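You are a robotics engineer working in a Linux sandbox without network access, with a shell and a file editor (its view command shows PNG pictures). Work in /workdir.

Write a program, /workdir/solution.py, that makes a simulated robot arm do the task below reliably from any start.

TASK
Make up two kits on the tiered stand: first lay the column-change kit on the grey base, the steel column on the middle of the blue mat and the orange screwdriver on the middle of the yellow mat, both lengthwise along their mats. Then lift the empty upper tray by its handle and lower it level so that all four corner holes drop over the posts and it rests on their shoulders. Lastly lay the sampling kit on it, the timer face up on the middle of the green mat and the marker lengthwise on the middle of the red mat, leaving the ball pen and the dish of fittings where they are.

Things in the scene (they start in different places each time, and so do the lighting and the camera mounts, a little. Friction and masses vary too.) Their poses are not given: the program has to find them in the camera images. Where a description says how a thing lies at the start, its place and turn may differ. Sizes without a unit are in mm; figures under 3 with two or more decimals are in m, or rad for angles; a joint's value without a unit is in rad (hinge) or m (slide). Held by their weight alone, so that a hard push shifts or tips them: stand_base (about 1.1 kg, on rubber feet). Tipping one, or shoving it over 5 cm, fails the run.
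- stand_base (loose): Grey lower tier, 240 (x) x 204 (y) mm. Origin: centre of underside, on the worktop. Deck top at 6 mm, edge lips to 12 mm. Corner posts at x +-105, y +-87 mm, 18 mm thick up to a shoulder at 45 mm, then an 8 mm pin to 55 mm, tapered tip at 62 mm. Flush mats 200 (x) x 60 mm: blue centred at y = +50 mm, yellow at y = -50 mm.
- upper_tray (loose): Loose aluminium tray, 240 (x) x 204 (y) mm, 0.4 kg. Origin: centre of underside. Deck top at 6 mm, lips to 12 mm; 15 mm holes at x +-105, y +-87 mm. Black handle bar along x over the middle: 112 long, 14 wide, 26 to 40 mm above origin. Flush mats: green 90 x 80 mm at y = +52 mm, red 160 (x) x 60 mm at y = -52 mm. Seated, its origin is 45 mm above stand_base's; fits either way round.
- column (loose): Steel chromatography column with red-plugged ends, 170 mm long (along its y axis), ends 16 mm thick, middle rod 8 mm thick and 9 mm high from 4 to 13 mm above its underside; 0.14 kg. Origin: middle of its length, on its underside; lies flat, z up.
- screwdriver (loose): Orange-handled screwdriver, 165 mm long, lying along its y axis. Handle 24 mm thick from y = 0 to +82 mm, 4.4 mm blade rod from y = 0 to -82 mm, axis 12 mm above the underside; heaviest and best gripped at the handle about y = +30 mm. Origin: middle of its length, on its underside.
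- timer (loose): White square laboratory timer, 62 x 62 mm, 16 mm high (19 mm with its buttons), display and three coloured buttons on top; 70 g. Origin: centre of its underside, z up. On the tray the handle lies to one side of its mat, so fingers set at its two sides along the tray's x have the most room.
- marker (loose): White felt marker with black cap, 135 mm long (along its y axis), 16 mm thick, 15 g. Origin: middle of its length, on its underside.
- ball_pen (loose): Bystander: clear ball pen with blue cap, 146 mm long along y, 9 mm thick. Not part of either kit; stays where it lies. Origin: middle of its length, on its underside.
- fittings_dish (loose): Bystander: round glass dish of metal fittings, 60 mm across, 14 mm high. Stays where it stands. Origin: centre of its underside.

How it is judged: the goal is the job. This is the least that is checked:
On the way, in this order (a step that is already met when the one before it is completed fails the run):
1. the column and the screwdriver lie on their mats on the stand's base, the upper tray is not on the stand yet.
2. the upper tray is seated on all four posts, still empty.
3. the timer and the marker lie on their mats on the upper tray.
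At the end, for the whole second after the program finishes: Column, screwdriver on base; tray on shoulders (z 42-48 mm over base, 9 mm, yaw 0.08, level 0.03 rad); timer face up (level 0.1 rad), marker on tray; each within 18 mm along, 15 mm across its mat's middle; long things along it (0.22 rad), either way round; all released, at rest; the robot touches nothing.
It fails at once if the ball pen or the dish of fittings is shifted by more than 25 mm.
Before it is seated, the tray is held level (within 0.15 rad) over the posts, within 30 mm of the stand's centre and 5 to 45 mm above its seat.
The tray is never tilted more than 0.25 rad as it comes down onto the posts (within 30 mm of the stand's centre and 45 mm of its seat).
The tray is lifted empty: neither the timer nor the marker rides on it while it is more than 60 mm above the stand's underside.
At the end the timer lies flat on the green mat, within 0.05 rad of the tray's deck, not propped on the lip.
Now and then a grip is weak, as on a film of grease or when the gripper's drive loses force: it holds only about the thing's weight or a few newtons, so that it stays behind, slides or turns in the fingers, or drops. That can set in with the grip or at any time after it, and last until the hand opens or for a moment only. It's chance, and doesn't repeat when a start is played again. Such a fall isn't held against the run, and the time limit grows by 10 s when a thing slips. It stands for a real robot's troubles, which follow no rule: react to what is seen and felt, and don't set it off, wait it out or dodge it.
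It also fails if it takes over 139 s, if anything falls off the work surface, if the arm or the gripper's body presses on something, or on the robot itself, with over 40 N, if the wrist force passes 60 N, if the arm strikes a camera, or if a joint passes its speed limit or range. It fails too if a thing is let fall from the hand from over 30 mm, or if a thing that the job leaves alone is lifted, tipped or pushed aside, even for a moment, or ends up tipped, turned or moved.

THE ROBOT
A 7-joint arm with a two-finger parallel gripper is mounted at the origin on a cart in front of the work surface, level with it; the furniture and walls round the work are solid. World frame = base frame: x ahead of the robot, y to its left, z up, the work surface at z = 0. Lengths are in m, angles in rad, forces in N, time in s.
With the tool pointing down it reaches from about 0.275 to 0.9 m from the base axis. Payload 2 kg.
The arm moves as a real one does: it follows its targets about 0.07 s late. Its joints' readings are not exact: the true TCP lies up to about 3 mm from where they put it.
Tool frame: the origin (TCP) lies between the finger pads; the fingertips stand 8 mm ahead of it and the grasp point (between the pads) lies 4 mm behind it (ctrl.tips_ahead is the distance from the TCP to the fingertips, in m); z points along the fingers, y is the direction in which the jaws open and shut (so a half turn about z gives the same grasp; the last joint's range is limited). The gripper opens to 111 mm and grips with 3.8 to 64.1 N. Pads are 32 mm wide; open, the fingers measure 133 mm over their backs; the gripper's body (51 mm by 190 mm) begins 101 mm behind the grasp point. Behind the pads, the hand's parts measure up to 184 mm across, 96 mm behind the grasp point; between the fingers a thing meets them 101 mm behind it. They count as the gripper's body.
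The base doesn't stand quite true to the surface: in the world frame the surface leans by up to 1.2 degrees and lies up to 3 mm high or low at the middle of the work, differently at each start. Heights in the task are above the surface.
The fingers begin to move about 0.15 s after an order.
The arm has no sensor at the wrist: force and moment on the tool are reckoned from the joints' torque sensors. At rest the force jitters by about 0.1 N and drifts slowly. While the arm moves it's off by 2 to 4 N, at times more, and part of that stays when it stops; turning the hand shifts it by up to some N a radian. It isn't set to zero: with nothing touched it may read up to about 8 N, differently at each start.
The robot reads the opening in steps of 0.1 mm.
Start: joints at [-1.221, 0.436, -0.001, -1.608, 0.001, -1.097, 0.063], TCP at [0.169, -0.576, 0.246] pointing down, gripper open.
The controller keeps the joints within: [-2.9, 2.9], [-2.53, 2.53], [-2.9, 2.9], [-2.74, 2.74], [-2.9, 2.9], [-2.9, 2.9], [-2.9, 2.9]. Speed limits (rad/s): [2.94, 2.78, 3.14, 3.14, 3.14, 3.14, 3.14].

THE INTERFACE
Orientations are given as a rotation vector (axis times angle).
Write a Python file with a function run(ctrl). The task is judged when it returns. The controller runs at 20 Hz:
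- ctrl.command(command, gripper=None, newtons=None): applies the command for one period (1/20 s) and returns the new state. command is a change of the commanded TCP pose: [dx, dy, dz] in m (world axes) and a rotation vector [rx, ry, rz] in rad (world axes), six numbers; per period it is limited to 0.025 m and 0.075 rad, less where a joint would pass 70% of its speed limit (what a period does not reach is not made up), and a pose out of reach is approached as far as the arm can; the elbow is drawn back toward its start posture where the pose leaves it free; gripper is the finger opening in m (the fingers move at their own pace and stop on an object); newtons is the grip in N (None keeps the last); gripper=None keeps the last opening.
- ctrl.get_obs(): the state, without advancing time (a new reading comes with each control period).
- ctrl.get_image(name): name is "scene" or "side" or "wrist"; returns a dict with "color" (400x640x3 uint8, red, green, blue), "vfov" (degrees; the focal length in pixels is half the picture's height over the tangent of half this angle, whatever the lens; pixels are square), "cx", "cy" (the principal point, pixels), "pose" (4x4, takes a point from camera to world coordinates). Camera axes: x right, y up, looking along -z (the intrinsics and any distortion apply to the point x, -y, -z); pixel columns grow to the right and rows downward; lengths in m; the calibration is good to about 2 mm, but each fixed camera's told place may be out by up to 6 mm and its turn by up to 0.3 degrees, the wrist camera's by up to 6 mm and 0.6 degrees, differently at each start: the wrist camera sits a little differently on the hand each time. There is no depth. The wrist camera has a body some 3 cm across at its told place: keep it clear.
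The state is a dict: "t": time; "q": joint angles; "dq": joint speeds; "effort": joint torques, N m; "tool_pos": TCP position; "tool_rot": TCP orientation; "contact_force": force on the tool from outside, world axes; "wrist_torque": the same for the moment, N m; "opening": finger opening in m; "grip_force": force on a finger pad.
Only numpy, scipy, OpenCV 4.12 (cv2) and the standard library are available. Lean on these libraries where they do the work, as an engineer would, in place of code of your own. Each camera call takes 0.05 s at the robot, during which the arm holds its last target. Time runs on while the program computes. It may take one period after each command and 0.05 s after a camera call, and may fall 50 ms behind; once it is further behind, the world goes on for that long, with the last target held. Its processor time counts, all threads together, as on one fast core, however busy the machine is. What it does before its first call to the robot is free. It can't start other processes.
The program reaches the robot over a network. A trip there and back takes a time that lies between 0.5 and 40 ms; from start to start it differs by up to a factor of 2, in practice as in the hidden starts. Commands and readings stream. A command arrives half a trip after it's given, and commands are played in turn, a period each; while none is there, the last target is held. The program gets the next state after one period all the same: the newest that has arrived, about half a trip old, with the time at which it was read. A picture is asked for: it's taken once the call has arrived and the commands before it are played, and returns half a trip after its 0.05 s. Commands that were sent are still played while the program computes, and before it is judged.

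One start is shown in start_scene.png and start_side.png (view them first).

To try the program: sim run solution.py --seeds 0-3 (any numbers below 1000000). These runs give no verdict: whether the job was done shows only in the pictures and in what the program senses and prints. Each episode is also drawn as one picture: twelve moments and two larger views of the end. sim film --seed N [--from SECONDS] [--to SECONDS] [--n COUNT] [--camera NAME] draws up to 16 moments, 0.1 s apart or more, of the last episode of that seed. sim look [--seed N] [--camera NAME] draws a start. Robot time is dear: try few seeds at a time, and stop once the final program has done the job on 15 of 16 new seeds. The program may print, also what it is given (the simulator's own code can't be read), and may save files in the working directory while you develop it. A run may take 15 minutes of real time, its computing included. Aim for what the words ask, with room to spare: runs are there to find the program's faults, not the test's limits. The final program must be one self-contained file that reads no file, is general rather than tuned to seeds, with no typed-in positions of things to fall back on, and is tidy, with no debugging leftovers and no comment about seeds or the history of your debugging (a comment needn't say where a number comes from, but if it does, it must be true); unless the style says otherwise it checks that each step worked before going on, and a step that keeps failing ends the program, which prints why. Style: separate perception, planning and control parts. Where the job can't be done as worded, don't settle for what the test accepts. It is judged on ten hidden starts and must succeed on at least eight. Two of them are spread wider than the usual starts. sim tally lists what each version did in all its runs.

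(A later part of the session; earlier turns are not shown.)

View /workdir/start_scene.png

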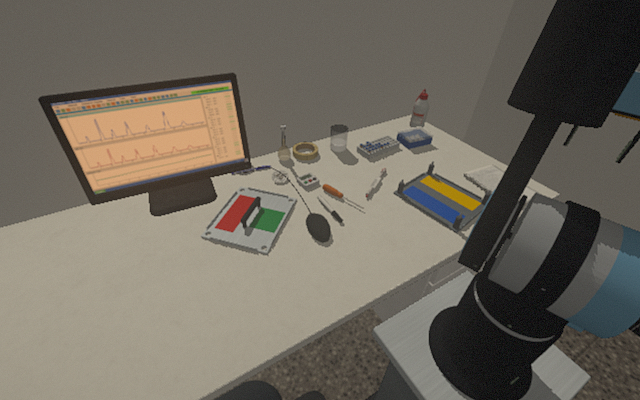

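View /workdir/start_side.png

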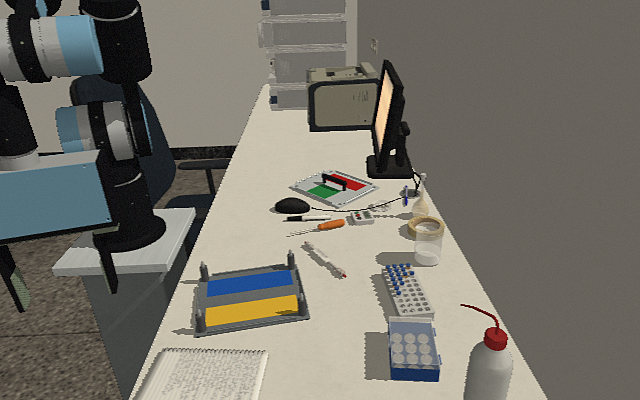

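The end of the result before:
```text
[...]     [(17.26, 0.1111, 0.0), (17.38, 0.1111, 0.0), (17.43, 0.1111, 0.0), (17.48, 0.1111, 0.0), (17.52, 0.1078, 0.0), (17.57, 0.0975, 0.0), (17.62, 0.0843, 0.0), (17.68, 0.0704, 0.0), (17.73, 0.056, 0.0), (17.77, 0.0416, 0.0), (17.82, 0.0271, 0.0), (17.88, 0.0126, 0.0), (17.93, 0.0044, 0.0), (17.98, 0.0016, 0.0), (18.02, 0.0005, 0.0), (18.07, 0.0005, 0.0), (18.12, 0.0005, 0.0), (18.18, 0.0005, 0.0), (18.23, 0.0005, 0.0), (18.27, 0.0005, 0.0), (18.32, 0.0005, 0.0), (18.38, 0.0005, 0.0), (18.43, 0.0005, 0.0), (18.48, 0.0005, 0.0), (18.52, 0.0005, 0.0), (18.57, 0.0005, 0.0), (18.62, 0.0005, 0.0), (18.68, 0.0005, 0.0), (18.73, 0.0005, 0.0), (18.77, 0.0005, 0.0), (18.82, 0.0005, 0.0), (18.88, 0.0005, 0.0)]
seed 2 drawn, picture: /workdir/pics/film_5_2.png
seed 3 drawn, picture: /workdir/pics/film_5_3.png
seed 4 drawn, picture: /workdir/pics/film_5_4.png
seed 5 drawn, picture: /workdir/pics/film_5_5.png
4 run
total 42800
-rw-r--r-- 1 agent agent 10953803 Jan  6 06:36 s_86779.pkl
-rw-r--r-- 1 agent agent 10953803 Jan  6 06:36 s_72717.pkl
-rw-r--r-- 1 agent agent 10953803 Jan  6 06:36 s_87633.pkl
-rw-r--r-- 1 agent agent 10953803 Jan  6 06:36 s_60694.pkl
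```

```bash
cd /workdir; cd data; i=2; for f in $(ls -tr s_*); do mv $f v$i.pkl; i=$((i+1)); done; cd ..; python3 -c "
import pickle,cv2,numpy as np
for s in (2,5):
  ims,log=pickle.load(open(f'data/v{s}.pkl','rb'))
  a=[i['color'][...,::-1] for i in ims[3:12]]
  cv2.imwrite(f'm{s}.png',np.vstack([np.hstack(a[i:i+3]) for i in (0,3,6)]))
"
```

View /workdir/m2.png

View /workdir/m5.png

View /workdir/pics/film_5_2.png

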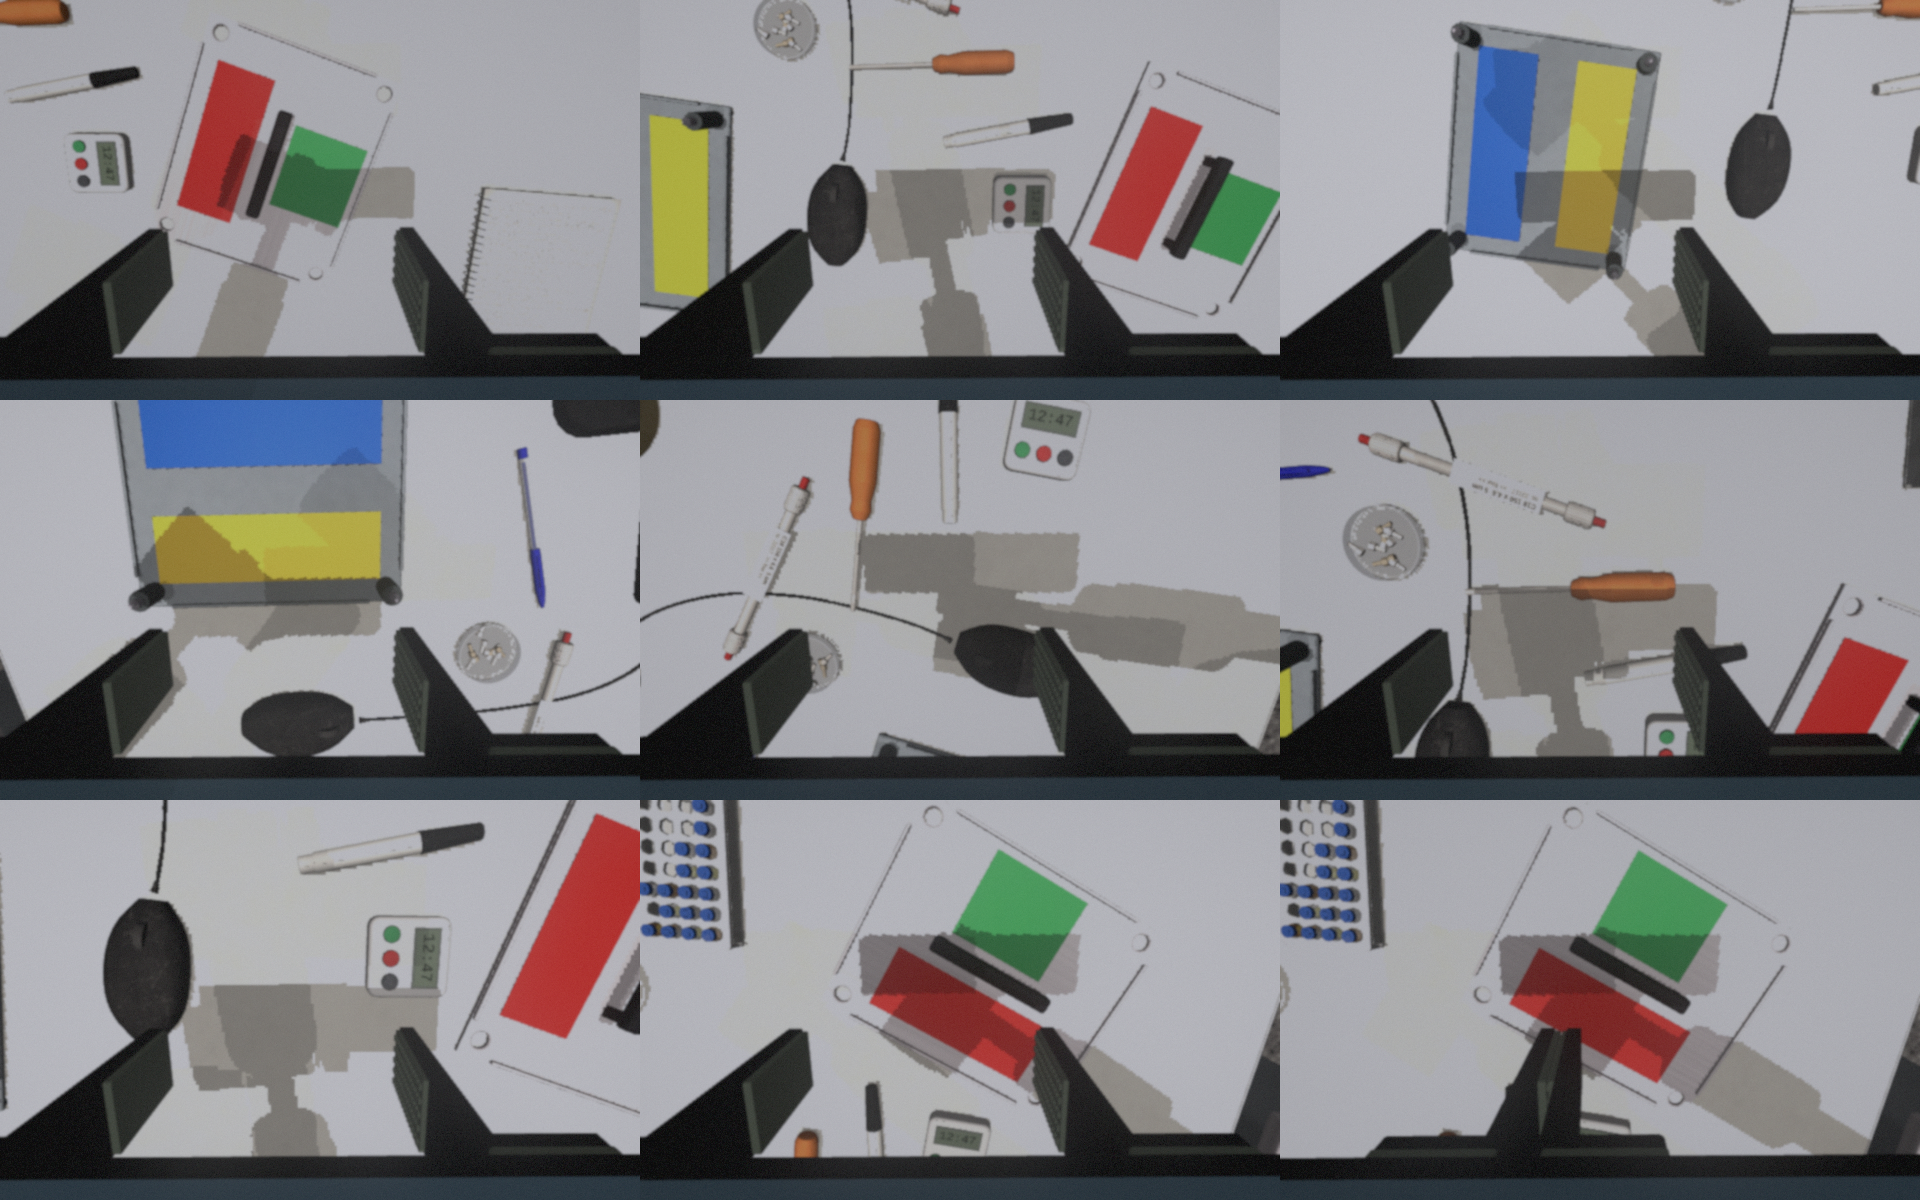

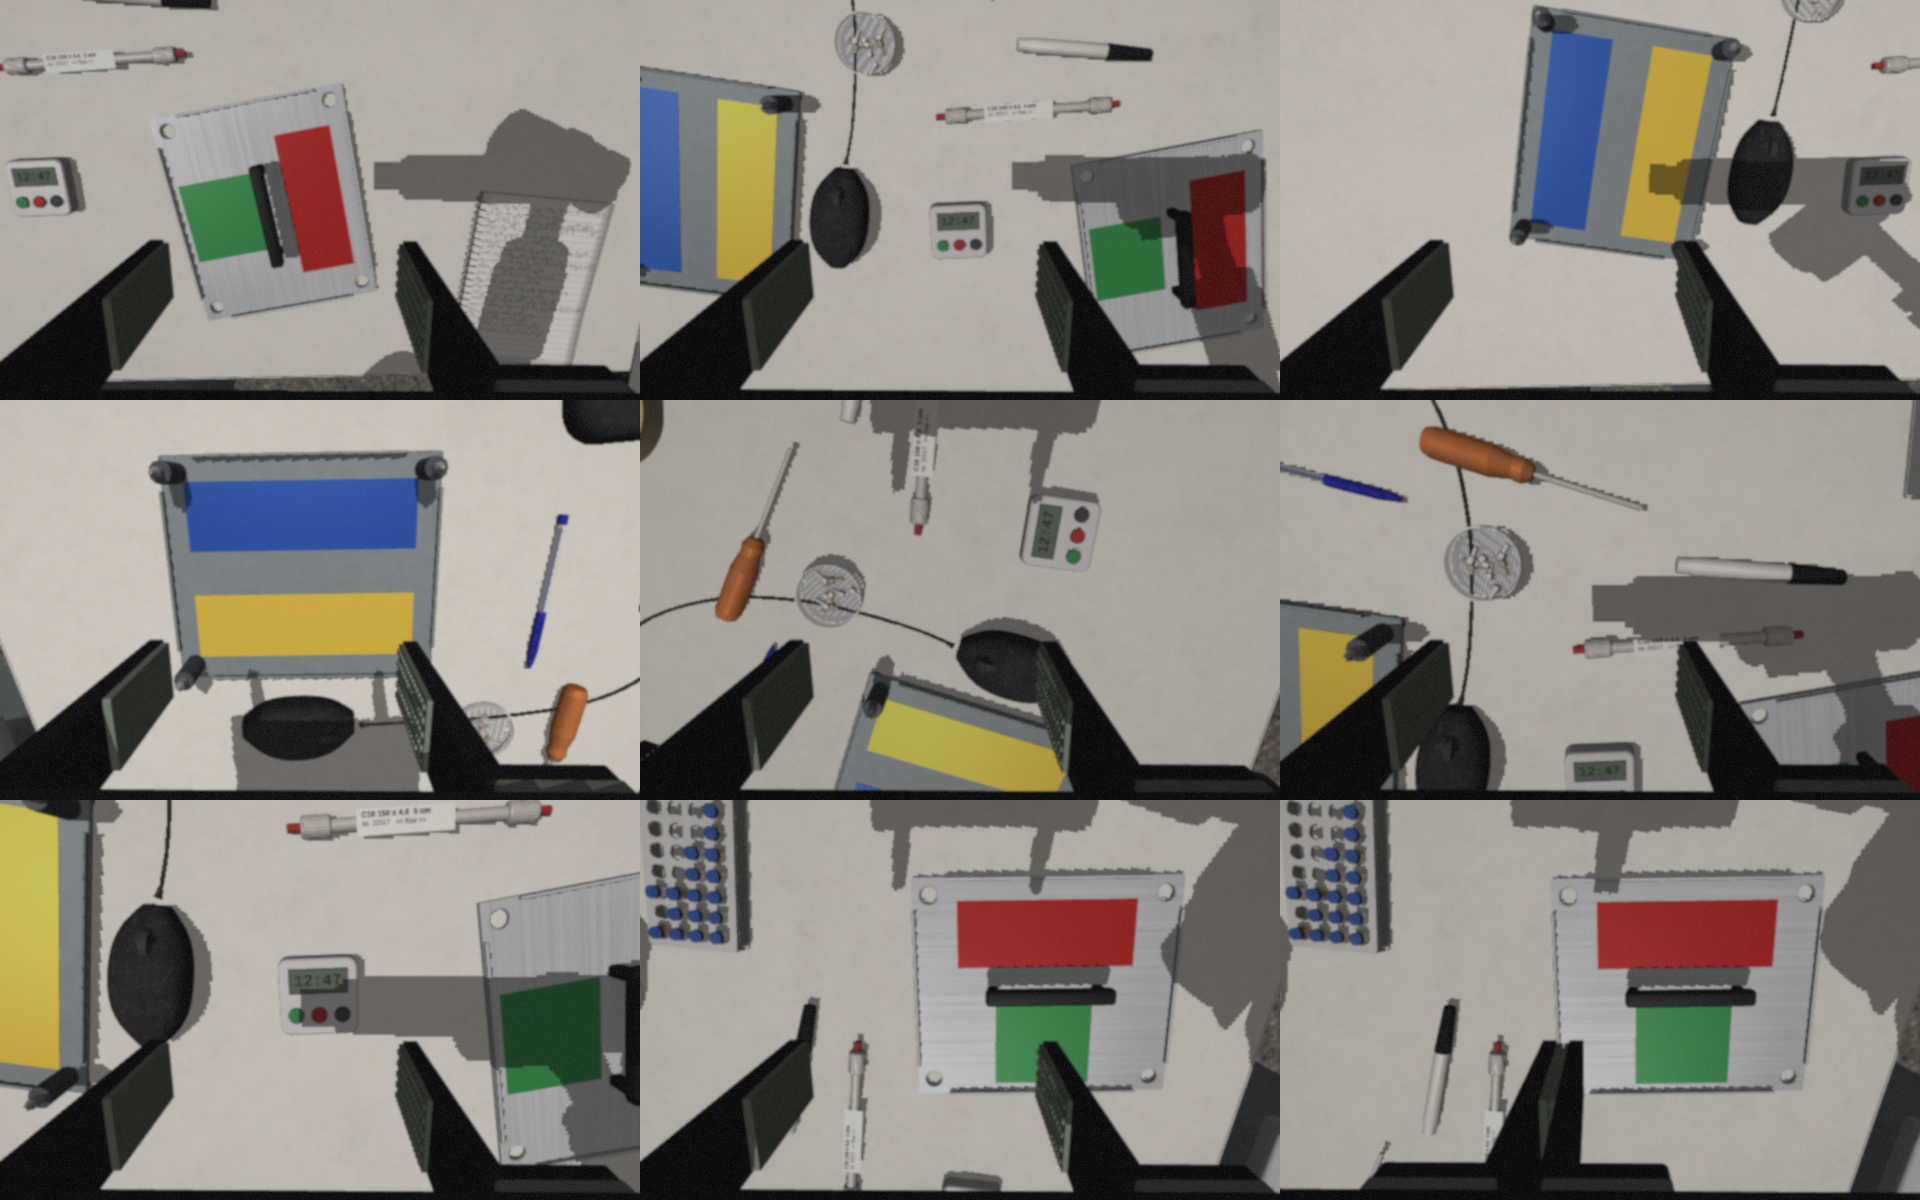

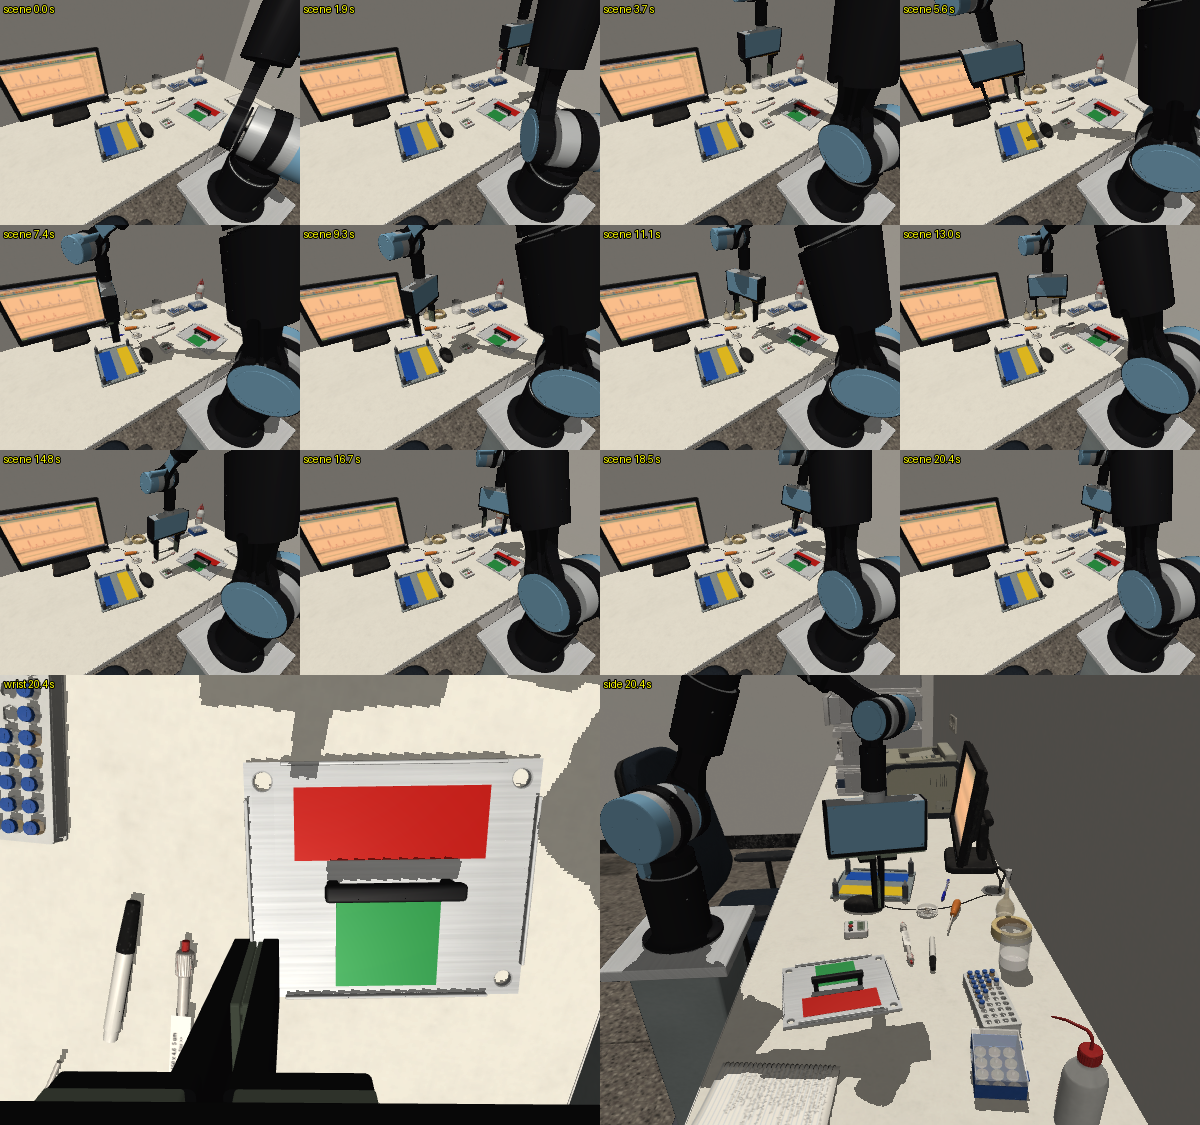

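```bash
cd /workdir; cat > dev/a.py <<'E'
import pickle,cv2,numpy as np
from scipy.spatial.transform import Rotation as R
np.set_printoptions(precision=4,suppress=True,linewidth=150)
rows=[]
for s in (2,3,4,5):
  ims,log=pickle.load(open(f'data/v{s}.pkl','rb'))
  for im in (ims[2],ims[4],ims[7]):
    o=im['obs'];T=np.eye(4);T[:3,:3]=R.from_rotvec(o['tool_rot']).as_matrix();T[:3,3]=o['tool_pos']
    M=np.linalg.inv(T)@im['pose'];print(s,M[:3,3],R.from_matrix(M[:3,:3]).as_rotvec(),im['vfov'],im['cx'],im['cy'])
  row=[]
  for im in (ims[4],ims[8],ims[9]):
    row.append(im['color'][...,::-1])
  rows.append(np.hstack(row))
cv2.imwrite('m1.png',np.vstack(rows))
E
python3 dev/a.py
```

View /workdir/m1.png

```text
2 [ 0.0834  0.0216 -0.1892] [2.0817 2.0813 0.2745] 49.91237721264525 322.2748779989682 204.354465427879
2 [ 0.0833  0.0219 -0.1892] [2.0812 2.0815 0.2743] 49.91237721264525 322.2748779989682 204.354465427879
2 [ 0.0834  0.0216 -0.1892] [2.0815 2.0815 0.2743] 49.91237721264525 322.2748779989682 204.354465427879
3 [ 0.0834  0.0216 -0.1892] [2.0817 2.0813 0.2745] 49.91237721264525 322.2748779989682 204.354465427879
3 [ 0.0834  0.0219 -0.1892] [2.0813 2.0814 0.2743] 49.91237721264525 322.2748779989682 204.354465427879
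3 [ 0.0834  0.0216 -0.1892] [2.0815 2.0815 0.2743] 49.91237721264525 322.2748779989682 204.354465427879
4 [ 0.0834  0.0216 -0.1892] [2.0817 2.0813 0.2745] 49.91237721264525 322.2748779989682 204.354465427879
4 [ 0.0834  0.0218 -0.1892] [2.0813 2.0814 0.2743] 49.91237721264525 322.2748779989682 204.354465427879
4 [ 0.0834  0.0216 -0.1892] [2.0815 2.0815 0.2743] 49.91237721264525 322.2748779989682 204.354465427879
5 [ 0.0834  0.0216 -0.1892] [2.0817 2.0813 0.2745] 49.91237721264525 322.2748779989682 204.354465427879
5 [ 0.0834  0.0218 -0.1892] [2.0813 2.0814 0.2744] 49.91237721264525 322.2748779989682 204.354465427879
5 [ 0.0834  0.0216 -0.1892] [2.0815 2.0815 0.2743] 49.91237721264525 322.2748779989682 204.354465427879
```

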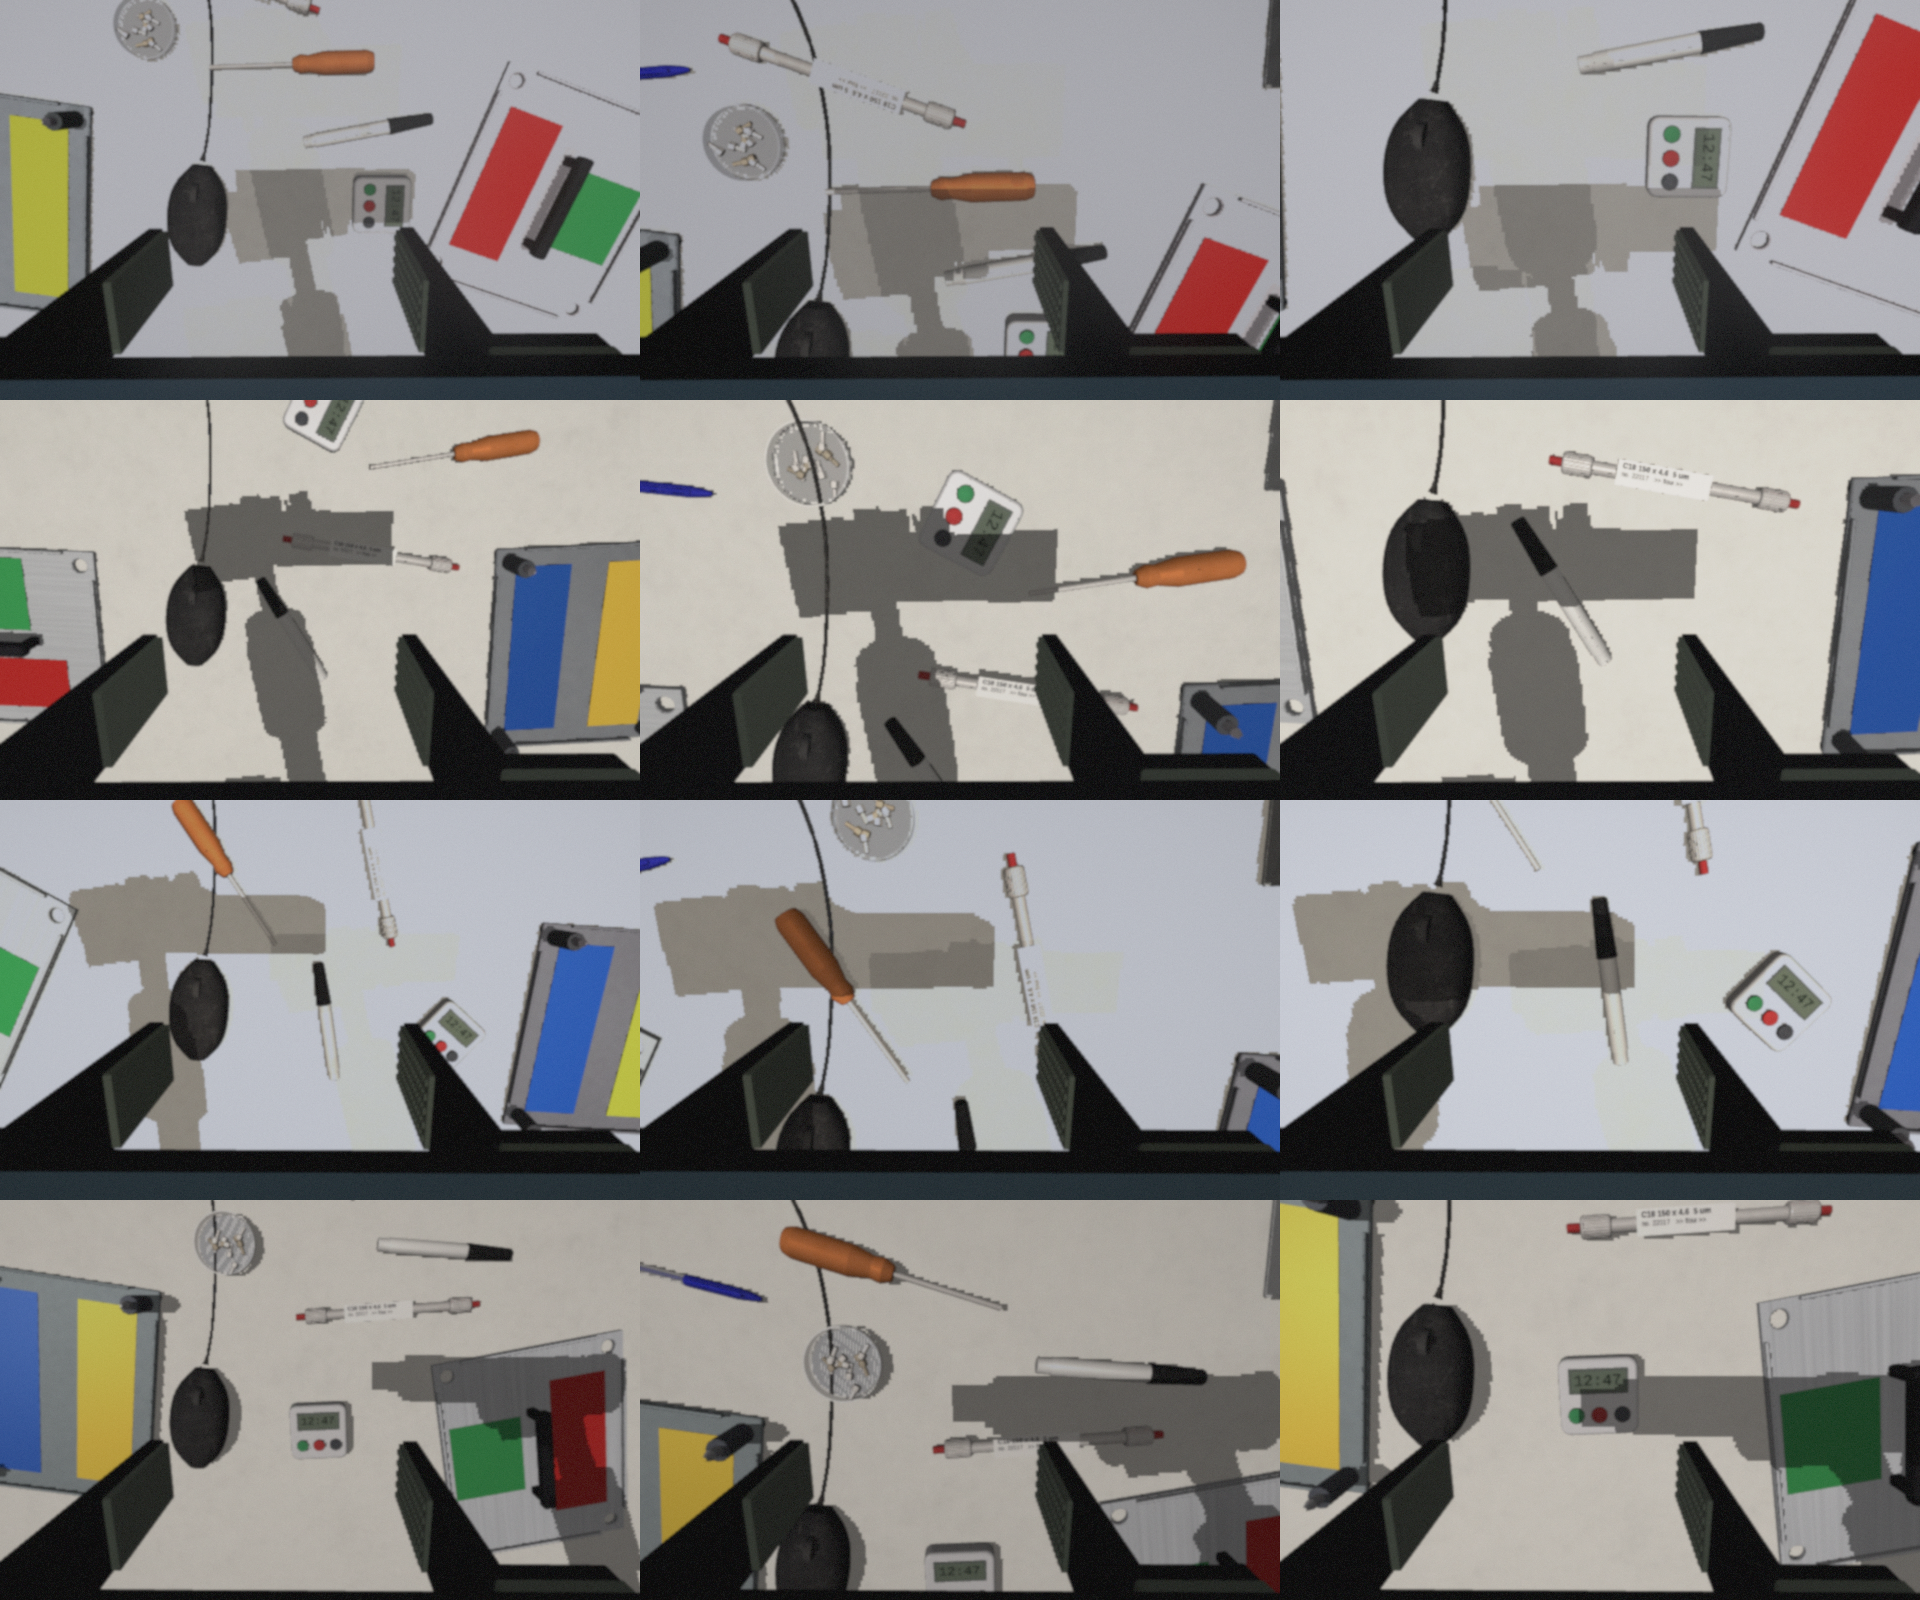

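```bash
cd /workdir; cat > dev/proto.py <<'E'
import pickle,cv2,numpy as np,time
from scipy.spatial.transform import Rotation as R
from scipy.optimize import least_squares
np.set_printoptions(precision=2,suppress=True,linewidth=170)
def twist(v):
    T=np.eye(4);T[:3,:3]=cv2.Rodrigues(np.asarray(v[3:],float))[0];T[:3,3]=v[:3];return T
def untwist(T): return np.r_[T[:3,3],cv2.Rodrigues(T[:3,:3])[0].ravel()]
def flat(x,y,yaw,z=0): return twist([x,y,z,0,0,yaw])
inv=np.linalg.inv
HUE={'red':(170,5),'orange':(7,17),'yellow':(18,38),'green':(50,88),'blue':(100,122)}
CH={'red':(1,-.5,-.5),'green':(-.5,1,-.5),'blue':(-.75,-.25,1),'yellow':(.5,.5,-1)}
MATS={'stand':[('blue',.05,.2,.06),('yellow',-.05,.2,.06)],'tray':[('green',.052,.09,.08),('red',-.052,.16,.06)]}
class View:
    def __init__(s,im):
        s.rgb=im['color'];s.f=200/np.tan(np.radians(im['vfov']/2));s.c=np.array([im['cx'],im['cy']]);s.told=im['pose']@np.diag([1,-1,-1,1.]);s.pose=s.told
        s.hsv=cv2.cvtColor(cv2.GaussianBlur(s.rgb,(3,3),0),cv2.COLOR_RGB2HSV)
    def mask(s,c):
        lo,hi=HUE[c];h=s.hsv[...,0]
        return ((((h>=lo)&(h<=hi)) if lo<hi else ((h>=lo)|(h<=hi)))&(s.hsv[...,1]>95)&(s.hsv[...,2]>35)).astype('u1')
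    def pix(s,p): return s.c+s.f*p[...,:2]/p[...,2:]
    def back(s,uv,z):
        d=np.c_[(uv-s.c)/s.f,np.ones(len(uv))]@s.pose[:3,:3].T;o=s.pose[:3,3]
        return (o+d*((z-o[2])/d[:,2:]))[:,:2]
def blobs(v,c,z):
    out=[]
    for k in cv2.findContours(v.mask(c),cv2.RETR_EXTERNAL,cv2.CHAIN_APPROX_NONE)[0]:
        if len(k)<10: continue
        p=v.back(k[:,0].astype(float),z).astype('f')*1000;m=cv2.moments(p)
        if m['m00']>1500: out.append((np.array([m['m10'],m['m01']])/m['m00']/1000,m['m00']/1e6))
    return out
def coarse(v,name):
    (c1,y1,l1,w1),(c2,y2,l2,w2)=MATS[name];best=None
    for a,A in blobs(v,c1,.006):
        for b,B in blobs(v,c2,.006):
            e=abs(np.linalg.norm(a-b)-(y1-y2))/.1+abs(np.log(A/l1/w1))+abs(np.log(B/l2/w2))
            if best is None or e<best[0]: best=(e,flat(*(a+b)/2,np.arctan2(*(a-b)[::-1])-np.pi/2))
    return best
def edges(name):
    P=[];N=[];C=[]
    for c,y,l,w in MATS[name]:
        for sg in (-1,1):
            for t in np.arange(-l/2+.005,l/2-.004,.005): P.append([t,y+sg*w/2,.006]);N.append([0,sg,0]);C.append(CH[c])
            for t in np.arange(-w/2+.005,w/2-.004,.003): P.append([sg*l/2,y+t,.006]);N.append([sg,0,0]);C.append(CH[c])
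    return np.array(P),np.array(N,float),np.array(C)
def measure(v,name,T,reach):
    P,N,C=edges(name);ap=lambda p:v.pix(p@T[:3,:3].T+T[:3,3])
    u=ap(P);t=ap(P+1e-3*np.cross(N,[0,0,1]))-u;n=t[:,::-1]*[1,-1];n/=np.linalg.norm(n,axis=1)[:,None]
    n*=np.sign(((ap(P+1e-3*N)-u)*n).sum(1))[:,None]
    s=np.arange(-reach-4,reach+4.1,.5);g=(u[:,None]+n[:,None]*s[:,None]).astype('f')
    pr=cv2.remap(v.rgb.astype('f'),g[...,0],g[...,1],cv2.INTER_LINEAR,borderValue=(np.nan,)*3)
    c=(pr*C[:,None]).sum(2);d=np.nan_to_num(c[:,6:-10]-c[:,10:-6]);k=d.argmax(1)+8
    i=np.arange(len(P))[:,None];w=k[:,None]+np.arange(-8,9);cw=c[i,w];pw=pr[i,w]
    ins,out=cw[:,:3].mean(1),cw[:,-3:].mean(1)
    off=s[k]+.5*(((cw[:,3:-3]-out[:,None])/(ins-out)[:,None]).sum(1)-5.5)
    vi,vo=pw[:,:3].mean(1).max(1),pw[:,-3:].mean(1).max(1)
    ok=(ins-out>.3*vi)&(abs(out)<.2*vo)&(vo>.45*vi)&(vo<2.2*vi)&(abs(off-s[k])<1.5)&(vi>30)
    return P[ok],(u+n*off[:,None])[ok],n[ok]
def fit(v,name,T):
    for reach in (20,8,3,2):
        P,m,n=measure(v,name,T,reach)
        if len(P)<50: return None
        def res(x):
            U=T@twist(x);return ((v.pix(P@U[:3,:3].T+U[:3,3])-m)*n).sum(1)
        r=least_squares(lambda x:np.r_[res(x),x/[.02,.02,.01,.02,.02,.2]*.5],np.zeros(6),loss='cauchy',f_scale=max(.3,reach/8),x_scale=.01,max_nfev=15);T=T@twist(r.x)
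    return T,inv(r.jac.T@r.jac),P,m,n,r.fun[:-6]
if __name__=='__main__':
  for s in (2,3,4,5):
    ims,log=pickle.load(open(f'data/v{s}.pkl','rb'));V=[View(i) for i in ims];S=[];G={}
    for name in MATS:
        cs=[coarse(v,name) for v in V[:2]];print(name,[(round(c[0],2),untwist(c[1])[[0,1,5]]*1e3) for c in cs if c])
        G[name]=min([c for c in cs if c],key=lambda c:c[0])[1]
        for j,v in enumerate(V[3:11]):
            t=time.process_time();r=fit(v,name,inv(v.pose)@G[name])
            if r is None or len(r[2])<130: continue
            print('  ',j,len(r[2]),'rms %.2f'%np.median(abs(r[5])),untwist(v.pose@r[0])*1e3,np.sqrt(np.diag(r[1]))*1e3*.3,'%.3f'%(time.process_time()-t));S.append((v,name,r))
    def res(x,ex=False):
        D=twist(x[:6]);B=twist([0,0,x[6],x[7],x[8],0]);O={'stand':flat(*x[9:12]),'tray':flat(*x[12:15])};out=[]
        for v,name,r in S:
            U=inv(v.told@D)@B@O[name];p=r[2]@U[:3,:3].T+U[:3,3];q=p[:,:2]/p[:,2:]
            q=q*(1+x[15]+x[16]*(q**2).sum(1)[:,None]);out.append(((v.c+v.f*q-r[3])*r[4]).sum(1)-x[17])
        if ex: return out
        return np.r_[np.concatenate(out),x[:9]/[.003,.003,.003,.006,.006,.006,.01,.02,.02],x[15:]*W]
    for W in (1e4,1):
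        x0=np.r_[np.zeros(9),untwist(G['stand'])[[0,1,5]],untwist(G['tray'])[[0,1,5]],0,0,0]
        r=least_squares(res,x0,loss='soft_l1',x_scale='jac');print(r.x*1e3,[round(np.median(abs(e)),2) for e in res(r.x,1)])
E
python3 dev/proto.py
```

```text
stand [(np.float64(0.1), array([ 487.96,  332.26, -157.29])), (np.float64(0.3), array([ 480.35,  339.84, -195.03]))]
   2 224 rms 0.05 [ 486.86  335.12    0.12   -4.75   16.67 -148.3 ] [0.05 0.03 0.18 2.33 2.58 0.47] 0.052
   3 182 rms 0.07 [ 486.5   336.38   -0.53   -4.19   30.59 -148.83] [0.08 0.03 0.19 2.16 4.28 0.43] 0.046
tray [(np.float64(0.61), array([ 477.71, -280.35, 2774.95])), (np.float64(0.63), array([ 476.64, -264.8 , 2716.2 ]))]
   0 178 rms 0.11 [ 478.26 -268.59    0.37   11.26   -3.18 2794.54] [0.06 0.08 0.25 4.66 3.56 0.85] 0.047
   1 151 rms 0.13 [ 482.33 -269.68   -1.65   25.38    1.75 2793.97] [0.05 0.18 0.31 1.52 3.44 1.03] 0.041
   7 171 rms 0.11 [ 477.55 -270.73    0.25    7.76   -7.39 2794.91] [0.04 0.06 0.19 3.43 3.   0.67] 0.079
[  -1.83    4.16    1.24    6.47    1.91   14.91    4.33   -0.41   10.24  486.42  335.24 -162.3   477.76 -268.4  2780.69   -0.      0.      0.  ] [np.float64(0.08), np.float64(0.11), np.float64(0.15), np.float64(0.14), np.float64(0.14)]
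[  -2.42    4.84    1.5     7.1     3.3    15.09    7.67   -0.89   12.71  486.53  335.16 -162.11  477.88 -268.48 2780.74   -4.85    1.82  143.94] [np.float64(0.09), np.float64(0.1), np.float64(0.11), np.float64(0.1), np.float64(0.1)]
stand [(np.float64(0.16), array([ 424.05, -311.1 ,  -63.35])), (np.float64(0.17), array([ 424.56, -330.87,   18.05]))]
   0 216 rms 0.07 [ 423.88 -317.03   -3.11    7.81  -18.97   47.12] [0.07 0.03 0.25 2.41 2.24 0.5 ] 0.058
   1 171 rms 0.08 [ 426.29 -317.07   -6.29   14.56  -13.81   45.32] [0.16 0.22 0.35 1.61 1.61 0.94] 0.048
   7 223 rms 0.10 [ 424.08 -318.83   -3.97    4.91  -26.67   47.76] [0.06 0.03 0.19 1.82 2.33 0.45] 0.062
tray [(np.float64(0.54), array([  451.95,   342.15, -1644.81])), (np.float64(0.36), array([  453.48,   319.02, -1596.2 ]))]
   2 172 rms 0.10 [  447.21   344.08    -0.61    18.22     2.88 -1628.14] [0.06 0.09 0.32 3.4  3.05 0.76] 0.055
[   -3.04    -0.1     -0.59    -2.09     7.95     9.91    -7.09     3.34   -12.74   423.17  -317.73    39.74   446.99   343.18 -1636.28    -0.      -0.       0.  ] [np.float64(0.1), np.float64(0.1), np.float64(0.11), np.float64(0.12)]
[   -2.7      1.78     0.01     0.63     6.81     9.99    -4.71     3.75   -13.74   423.28  -317.51    39.47   447.17   343.4  -1636.66    -7.18    -1.33    23.87] [np.float64(0.1), np.float64(0.08), np.float64(0.11), np.float64(0.12)]
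stand [(np.float64(0.26), array([ 438.73, -342.99, -224.22])), (np.float64(0.08), array([ 426.95, -356.11,  -95.03]))]
   0 206 rms 0.04 [ 440.11 -351.52   -8.77   16.13    0.93  -76.38] [0.06 0.04 0.21 2.77 2.39 0.52] 0.127
   1 144 rms 0.03 [ 441.11 -351.15  -10.11   21.36    3.54  -78.02] [0.14 0.28 0.38 1.56 2.02 1.25] 0.049
   7 182 rms 0.04 [ 433.18 -355.24   -9.19   18.17    3.12  -76.03] [0.05 0.03 0.2  1.93 2.78 0.39] 0.044
tray [(np.float64(0.17), array([ 536.5 ,  379.31, 2592.04])), (np.float64(1.19), array([ 541.56,  396.44, 2315.52]))]
   2 173 rms 0.10 [ 533.04  380.15    2.16    8.45  -22.46 2606.44] [0.05 0.07 0.28 4.05 3.13 0.78] 0.041
[  -4.42    4.26    0.58   -2.86    4.61    3.61   -0.93   14.5     4.58  434.44 -349.4   -78.78  527.71  382.2  2604.04    0.     -0.     -0.  ] [np.float64(0.05), np.float64(0.06), np.float64(0.06), np.float64(0.11)]
[  -3.54    3.75    0.54   -3.95    2.79    3.49   -1.01   15.12    5.02  434.3  -349.4   -78.92  527.67  382.14 2603.66    1.29   -3.13   -7.19] [np.float64(0.05), np.float64(0.07), np.float64(0.05), np.float64(0.12)]
stand [(np.float64(0.06), array([ 500.68,  266.08, -180.49])), (np.float64(0.16), array([ 501.98,  277.62, -195.23]))]
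   1 151 rms 0.05 [ 499.57  260.14    3.     14.02   -3.18 -154.54] [0.11 0.24 0.41 2.46 2.03 1.  ] 0.117
   2 220 rms 0.05 [ 500.33  260.87    2.55    3.69    1.02 -153.8 ] [0.06 0.03 0.17 2.84 2.87 0.44] 0.047
   3 220 rms 0.06 [ 506.04  260.24    2.37   10.63   -2.4  -154.38] [0.06 0.03 0.13 1.75 2.43 0.5 ] 0.047
tray [(np.float64(0.72), array([ 409.22, -248.33,   94.41])), (np.float64(1.09), array([ 424.86, -255.4 ,  179.5 ]))]
   0 161 rms 0.13 [ 422.26 -264.22   -7.98   19.56   -5.83  183.39] [0.12 0.07 0.47 4.39 5.12 0.92] 0.059
   1 154 rms 0.12 [ 423.43 -265.03   -7.22   10.58   -8.48  186.  ] [0.21 0.19 0.41 2.01 1.85 1.09] 0.053
   7 152 rms 0.13 [ 422.39 -258.95   -7.17   13.99   -2.38  185.1 ] [0.08 0.06 0.44 3.56 6.2  0.84] 0.054
[  -2.1    -2.08   -0.84    2.01   -2.43    3.07   -5.31   17.44   -6.76  503.54  263.89 -157.74  425.91 -261.19  180.49    0.      0.      0.  ] [np.float64(0.09), np.float64(0.1), np.float64(0.09), np.float64(0.2), np.float64(0.15), np.float64(0.17)]
[  -1.94   -1.65   -0.56    2.22   -2.8     3.16   -3.     17.58   -4.84  503.58  263.86 -157.94  425.96 -261.14  180.48   -3.63    1.24   89.59] [np.float64(0.16), np.float64(0.13), np.float64(0.11), np.float64(0.15), np.float64(0.13), np.float64(0.13)]
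```

```bash
cd /workdir; cat > dev/b.py <<'E'
import sys;sys.path.insert(0,'dev')
from proto import *
ims,log=pickle.load(open('data/v5.pkl','rb'))
for o in log[35:80]: print(round(o['t'],2),o['tool_pos']*1e3,o['q'],o['contact_force'])
x=np.array([-2.1,-2.08,-0.84,2.01,-2.43,3.07,-5.31,17.44,-6.76])/1e3
def ortho(v,c,z,n=400,r=.00025):
    X,Y=np.meshgrid(c[0]-(np.arange(n)-n/2)*r,c[1]-(np.arange(2*n)-n)*r,indexing='ij')
    U=inv(v.pose);u=v.pix(np.stack([X,Y,X*0+z],-1)@U[:3,:3].T+U[:3,3]).astype('f')
    o=cv2.remap(v.rgb,u[...,0],u[...,1],cv2.INTER_CUBIC)[...,::-1].copy()
    o[::40,::4]=(255,0,0);o[::4,::40]=(255,0,0);return o
out=[]
for j,uv,z in ((9,(320,195),.017),(9,(420,20),.008),(8,(480,170),.008),(8,(250,72),.012)):
    v=View(ims[j]);v.pose=inv(twist([0,0,*x[6:],0]))@v.told@twist(x[:6]);c=v.back(np.array([uv],float),z)[0];print(c);out.append(ortho(v,c,z))
cv2.imwrite('m1.png',np.vstack([np.hstack(out[:2]),np.hstack(out[2:])]))
E
python3 dev/b.py
```

View /workdir/m1.png

```text
1.99 [ 469.48 -300.32  270.3 ] [-0.71  0.3   0.27 -1.75 -0.09 -1.11 -0.41] [ 0.23  1.86 -4.75]
2.04 [ 470.93 -299.27  270.17] [-0.71  0.3   0.27 -1.74 -0.09 -1.11 -0.41] [ 0.45  1.49 -4.76]
2.09 [ 470.94 -299.52  270.12] [-0.7   0.3   0.27 -1.74 -0.09 -1.11 -0.41] [-0.08  0.94 -4.78]
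2.14 [ 470.2  -300.28  270.13] [-0.7   0.3   0.26 -1.74 -0.09 -1.11 -0.42] [-0.27  0.85 -4.72]
2.19 [ 469.44 -301.08  270.23] [-0.7   0.3   0.25 -1.74 -0.08 -1.11 -0.42] [-0.48  0.72 -4.22]
2.24 [ 469.06 -301.55  270.36] [-0.69  0.3   0.25 -1.74 -0.08 -1.11 -0.42] [-0.8   1.08 -4.37]
2.29 [ 469.07 -301.63  270.47] [-0.69  0.3   0.24 -1.74 -0.08 -1.11 -0.42] [-0.59  1.18 -4.22]
2.41 [ 469.56 -301.1   270.42] [-0.68  0.31  0.23 -1.74 -0.08 -1.11 -0.42] [-0.54  0.77 -4.01]
2.46 [ 469.82 -300.38  270.32] [-0.68  0.31  0.23 -1.74 -0.08 -1.11 -0.42] [-0.72  0.46 -4.68]
2.51 [ 470.25 -298.82  270.21] [-0.67  0.31  0.23 -1.74 -0.08 -1.11 -0.42] [-0.51 -0.13 -4.72]
2.56 [ 470.7  -295.38  269.74] [-0.67  0.3   0.22 -1.74 -0.07 -1.11 -0.41] [-0.69 -0.22 -4.89]
2.61 [ 471.5  -289.36  269.17] [-0.65  0.3   0.22 -1.75 -0.07 -1.1  -0.4 ] [-0.85 -0.9  -4.85]
2.66 [ 472.74 -280.76  268.87] [-0.64  0.3   0.22 -1.75 -0.07 -1.1  -0.39] [-0.91 -0.74 -4.37]
2.71 [ 474.47 -270.29  268.95] [-0.62  0.29  0.22 -1.76 -0.07 -1.1  -0.37] [-0.51 -0.69 -3.62]
2.76 [ 476.58 -258.46  269.25] [-0.6   0.28  0.22 -1.77 -0.07 -1.1  -0.36] [ 0.26  0.88 -4.36]
2.81 [ 478.89 -245.5   269.57] [-0.57  0.28  0.22 -1.78 -0.07 -1.09 -0.33] [-0.07  0.04 -4.17]
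2.86 [ 481.17 -231.7   269.83] [-0.55  0.27  0.22 -1.79 -0.06 -1.09 -0.31] [-0.85  0.17 -5.33]
2.91 [ 483.38 -217.25  270.03] [-0.52  0.26  0.22 -1.8  -0.06 -1.09 -0.28] [-1.01  0.29 -5.65]
2.96 [ 485.81 -201.93  270.17] [-0.5   0.25  0.22 -1.81 -0.06 -1.09 -0.25] [-0.94  0.26 -5.52]
3.01 [ 488.5  -185.8   270.27] [-0.47  0.25  0.22 -1.82 -0.06 -1.08 -0.22] [-0.85 -0.14 -4.96]
3.06 [ 491.34 -169.16  270.38] [-0.44  0.24  0.22 -1.83 -0.06 -1.08 -0.19] [-1.01 -0.26 -4.47]
3.11 [ 494.22 -152.29  270.47] [-0.41  0.24  0.23 -1.83 -0.06 -1.08 -0.16] [-0.16  0.12 -4.31]
3.16 [ 497.08 -135.42  270.55] [-0.38  0.23  0.23 -1.84 -0.06 -1.08 -0.13] [ 0.05  0.63 -3.92]
3.21 [ 499.88 -118.66  270.6 ] [-0.35  0.23  0.23 -1.84 -0.06 -1.08 -0.09] [-0.59  0.19 -4.32]
3.26 [ 502.61 -102.19  270.62] [-0.32  0.23  0.24 -1.84 -0.06 -1.08 -0.06] [-0.49  0.24 -4.42]
3.31 [505.24 -86.19 270.61] [-0.29  0.23  0.24 -1.85 -0.06 -1.08 -0.03] [-0.38  0.02 -3.64]
3.36 [507.75 -70.9  270.58] [-0.27  0.23  0.25 -1.85 -0.06 -1.08  0.  ] [ 0.33  1.36 -4.28]
3.41 [509.88 -56.7  270.61] [-0.24  0.23  0.25 -1.85 -0.06 -1.08  0.03] [ 0.54  1.41 -4.3 ]
3.46 [511.75 -43.58 270.65] [-0.22  0.23  0.25 -1.85 -0.06 -1.08  0.06] [ 0.12  1.01 -4.62]
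3.51 [513.72 -31.74 270.77] [-0.2   0.23  0.25 -1.84 -0.06 -1.08  0.08] [-0.29 -0.06 -4.26]
3.56 [515.52 -21.34 270.86] [-0.18  0.23  0.25 -1.84 -0.06 -1.08  0.1 ] [ 0.01  1.25 -4.06]
3.61 [517.   -12.48 270.84] [-0.16  0.23  0.25 -1.84 -0.06 -1.08  0.12] [ 0.2   0.56 -3.46]
3.66 [518.24  -5.04 270.73] [-0.14  0.23  0.25 -1.84 -0.06 -1.08  0.13] [-0.45  1.28 -4.42]
3.71 [519.19   0.08 270.61] [-0.13  0.24  0.25 -1.83 -0.06 -1.08  0.14] [-0.31  1.52 -4.13]
3.76 [519.77   2.35 270.48] [-0.12  0.24  0.25 -1.83 -0.06 -1.08  0.14] [-0.87  1.49 -4.02]
3.81 [519.97   2.06 270.37] [-0.12  0.24  0.24 -1.83 -0.06 -1.08  0.14] [-0.87  1.32 -3.74]
3.86 [519.93   0.36 270.32] [-0.12  0.24  0.24 -1.83 -0.06 -1.08  0.14] [-0.72  0.88 -3.57]
3.91 [519.81  -1.24 270.32] [-0.11  0.24  0.23 -1.83 -0.06 -1.08  0.14] [-0.67  0.94 -3.56]
3.96 [519.76  -2.14 270.34] [-0.11  0.24  0.22 -1.83 -0.06 -1.08  0.14] [-0.79  0.88 -3.63]
4.01 [519.81  -2.4  270.37] [-0.11  0.24  0.22 -1.83 -0.06 -1.08  0.14] [-0.41  1.01 -3.6 ]
4.12 [519.96  -1.71 270.34] [-0.1   0.24  0.21 -1.82 -0.06 -1.08  0.13] [-0.44  0.67 -3.31]
4.17 [519.92  -0.86 270.28] [-0.1   0.24  0.21 -1.82 -0.06 -1.08  0.13] [-0.5   0.21 -3.34]
4.22 [519.63   0.87 270.26] [-0.09  0.24  0.21 -1.82 -0.06 -1.08  0.14] [-0.51  0.   -3.15]
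4.28 [519.24   4.41 270.22] [-0.08  0.24  0.2  -1.82 -0.06 -1.08  0.15] [ 0.45 -0.83 -3.02]
4.33 [518.28  10.44 269.97] [-0.07  0.24  0.2  -1.82 -0.06 -1.08  0.16] [ 1.16 -0.9  -4.03]
[ 0.46 -0.02]
[ 0.58 -0.09]
[ 0.64 -0.14]
[0.72 0.03]
```

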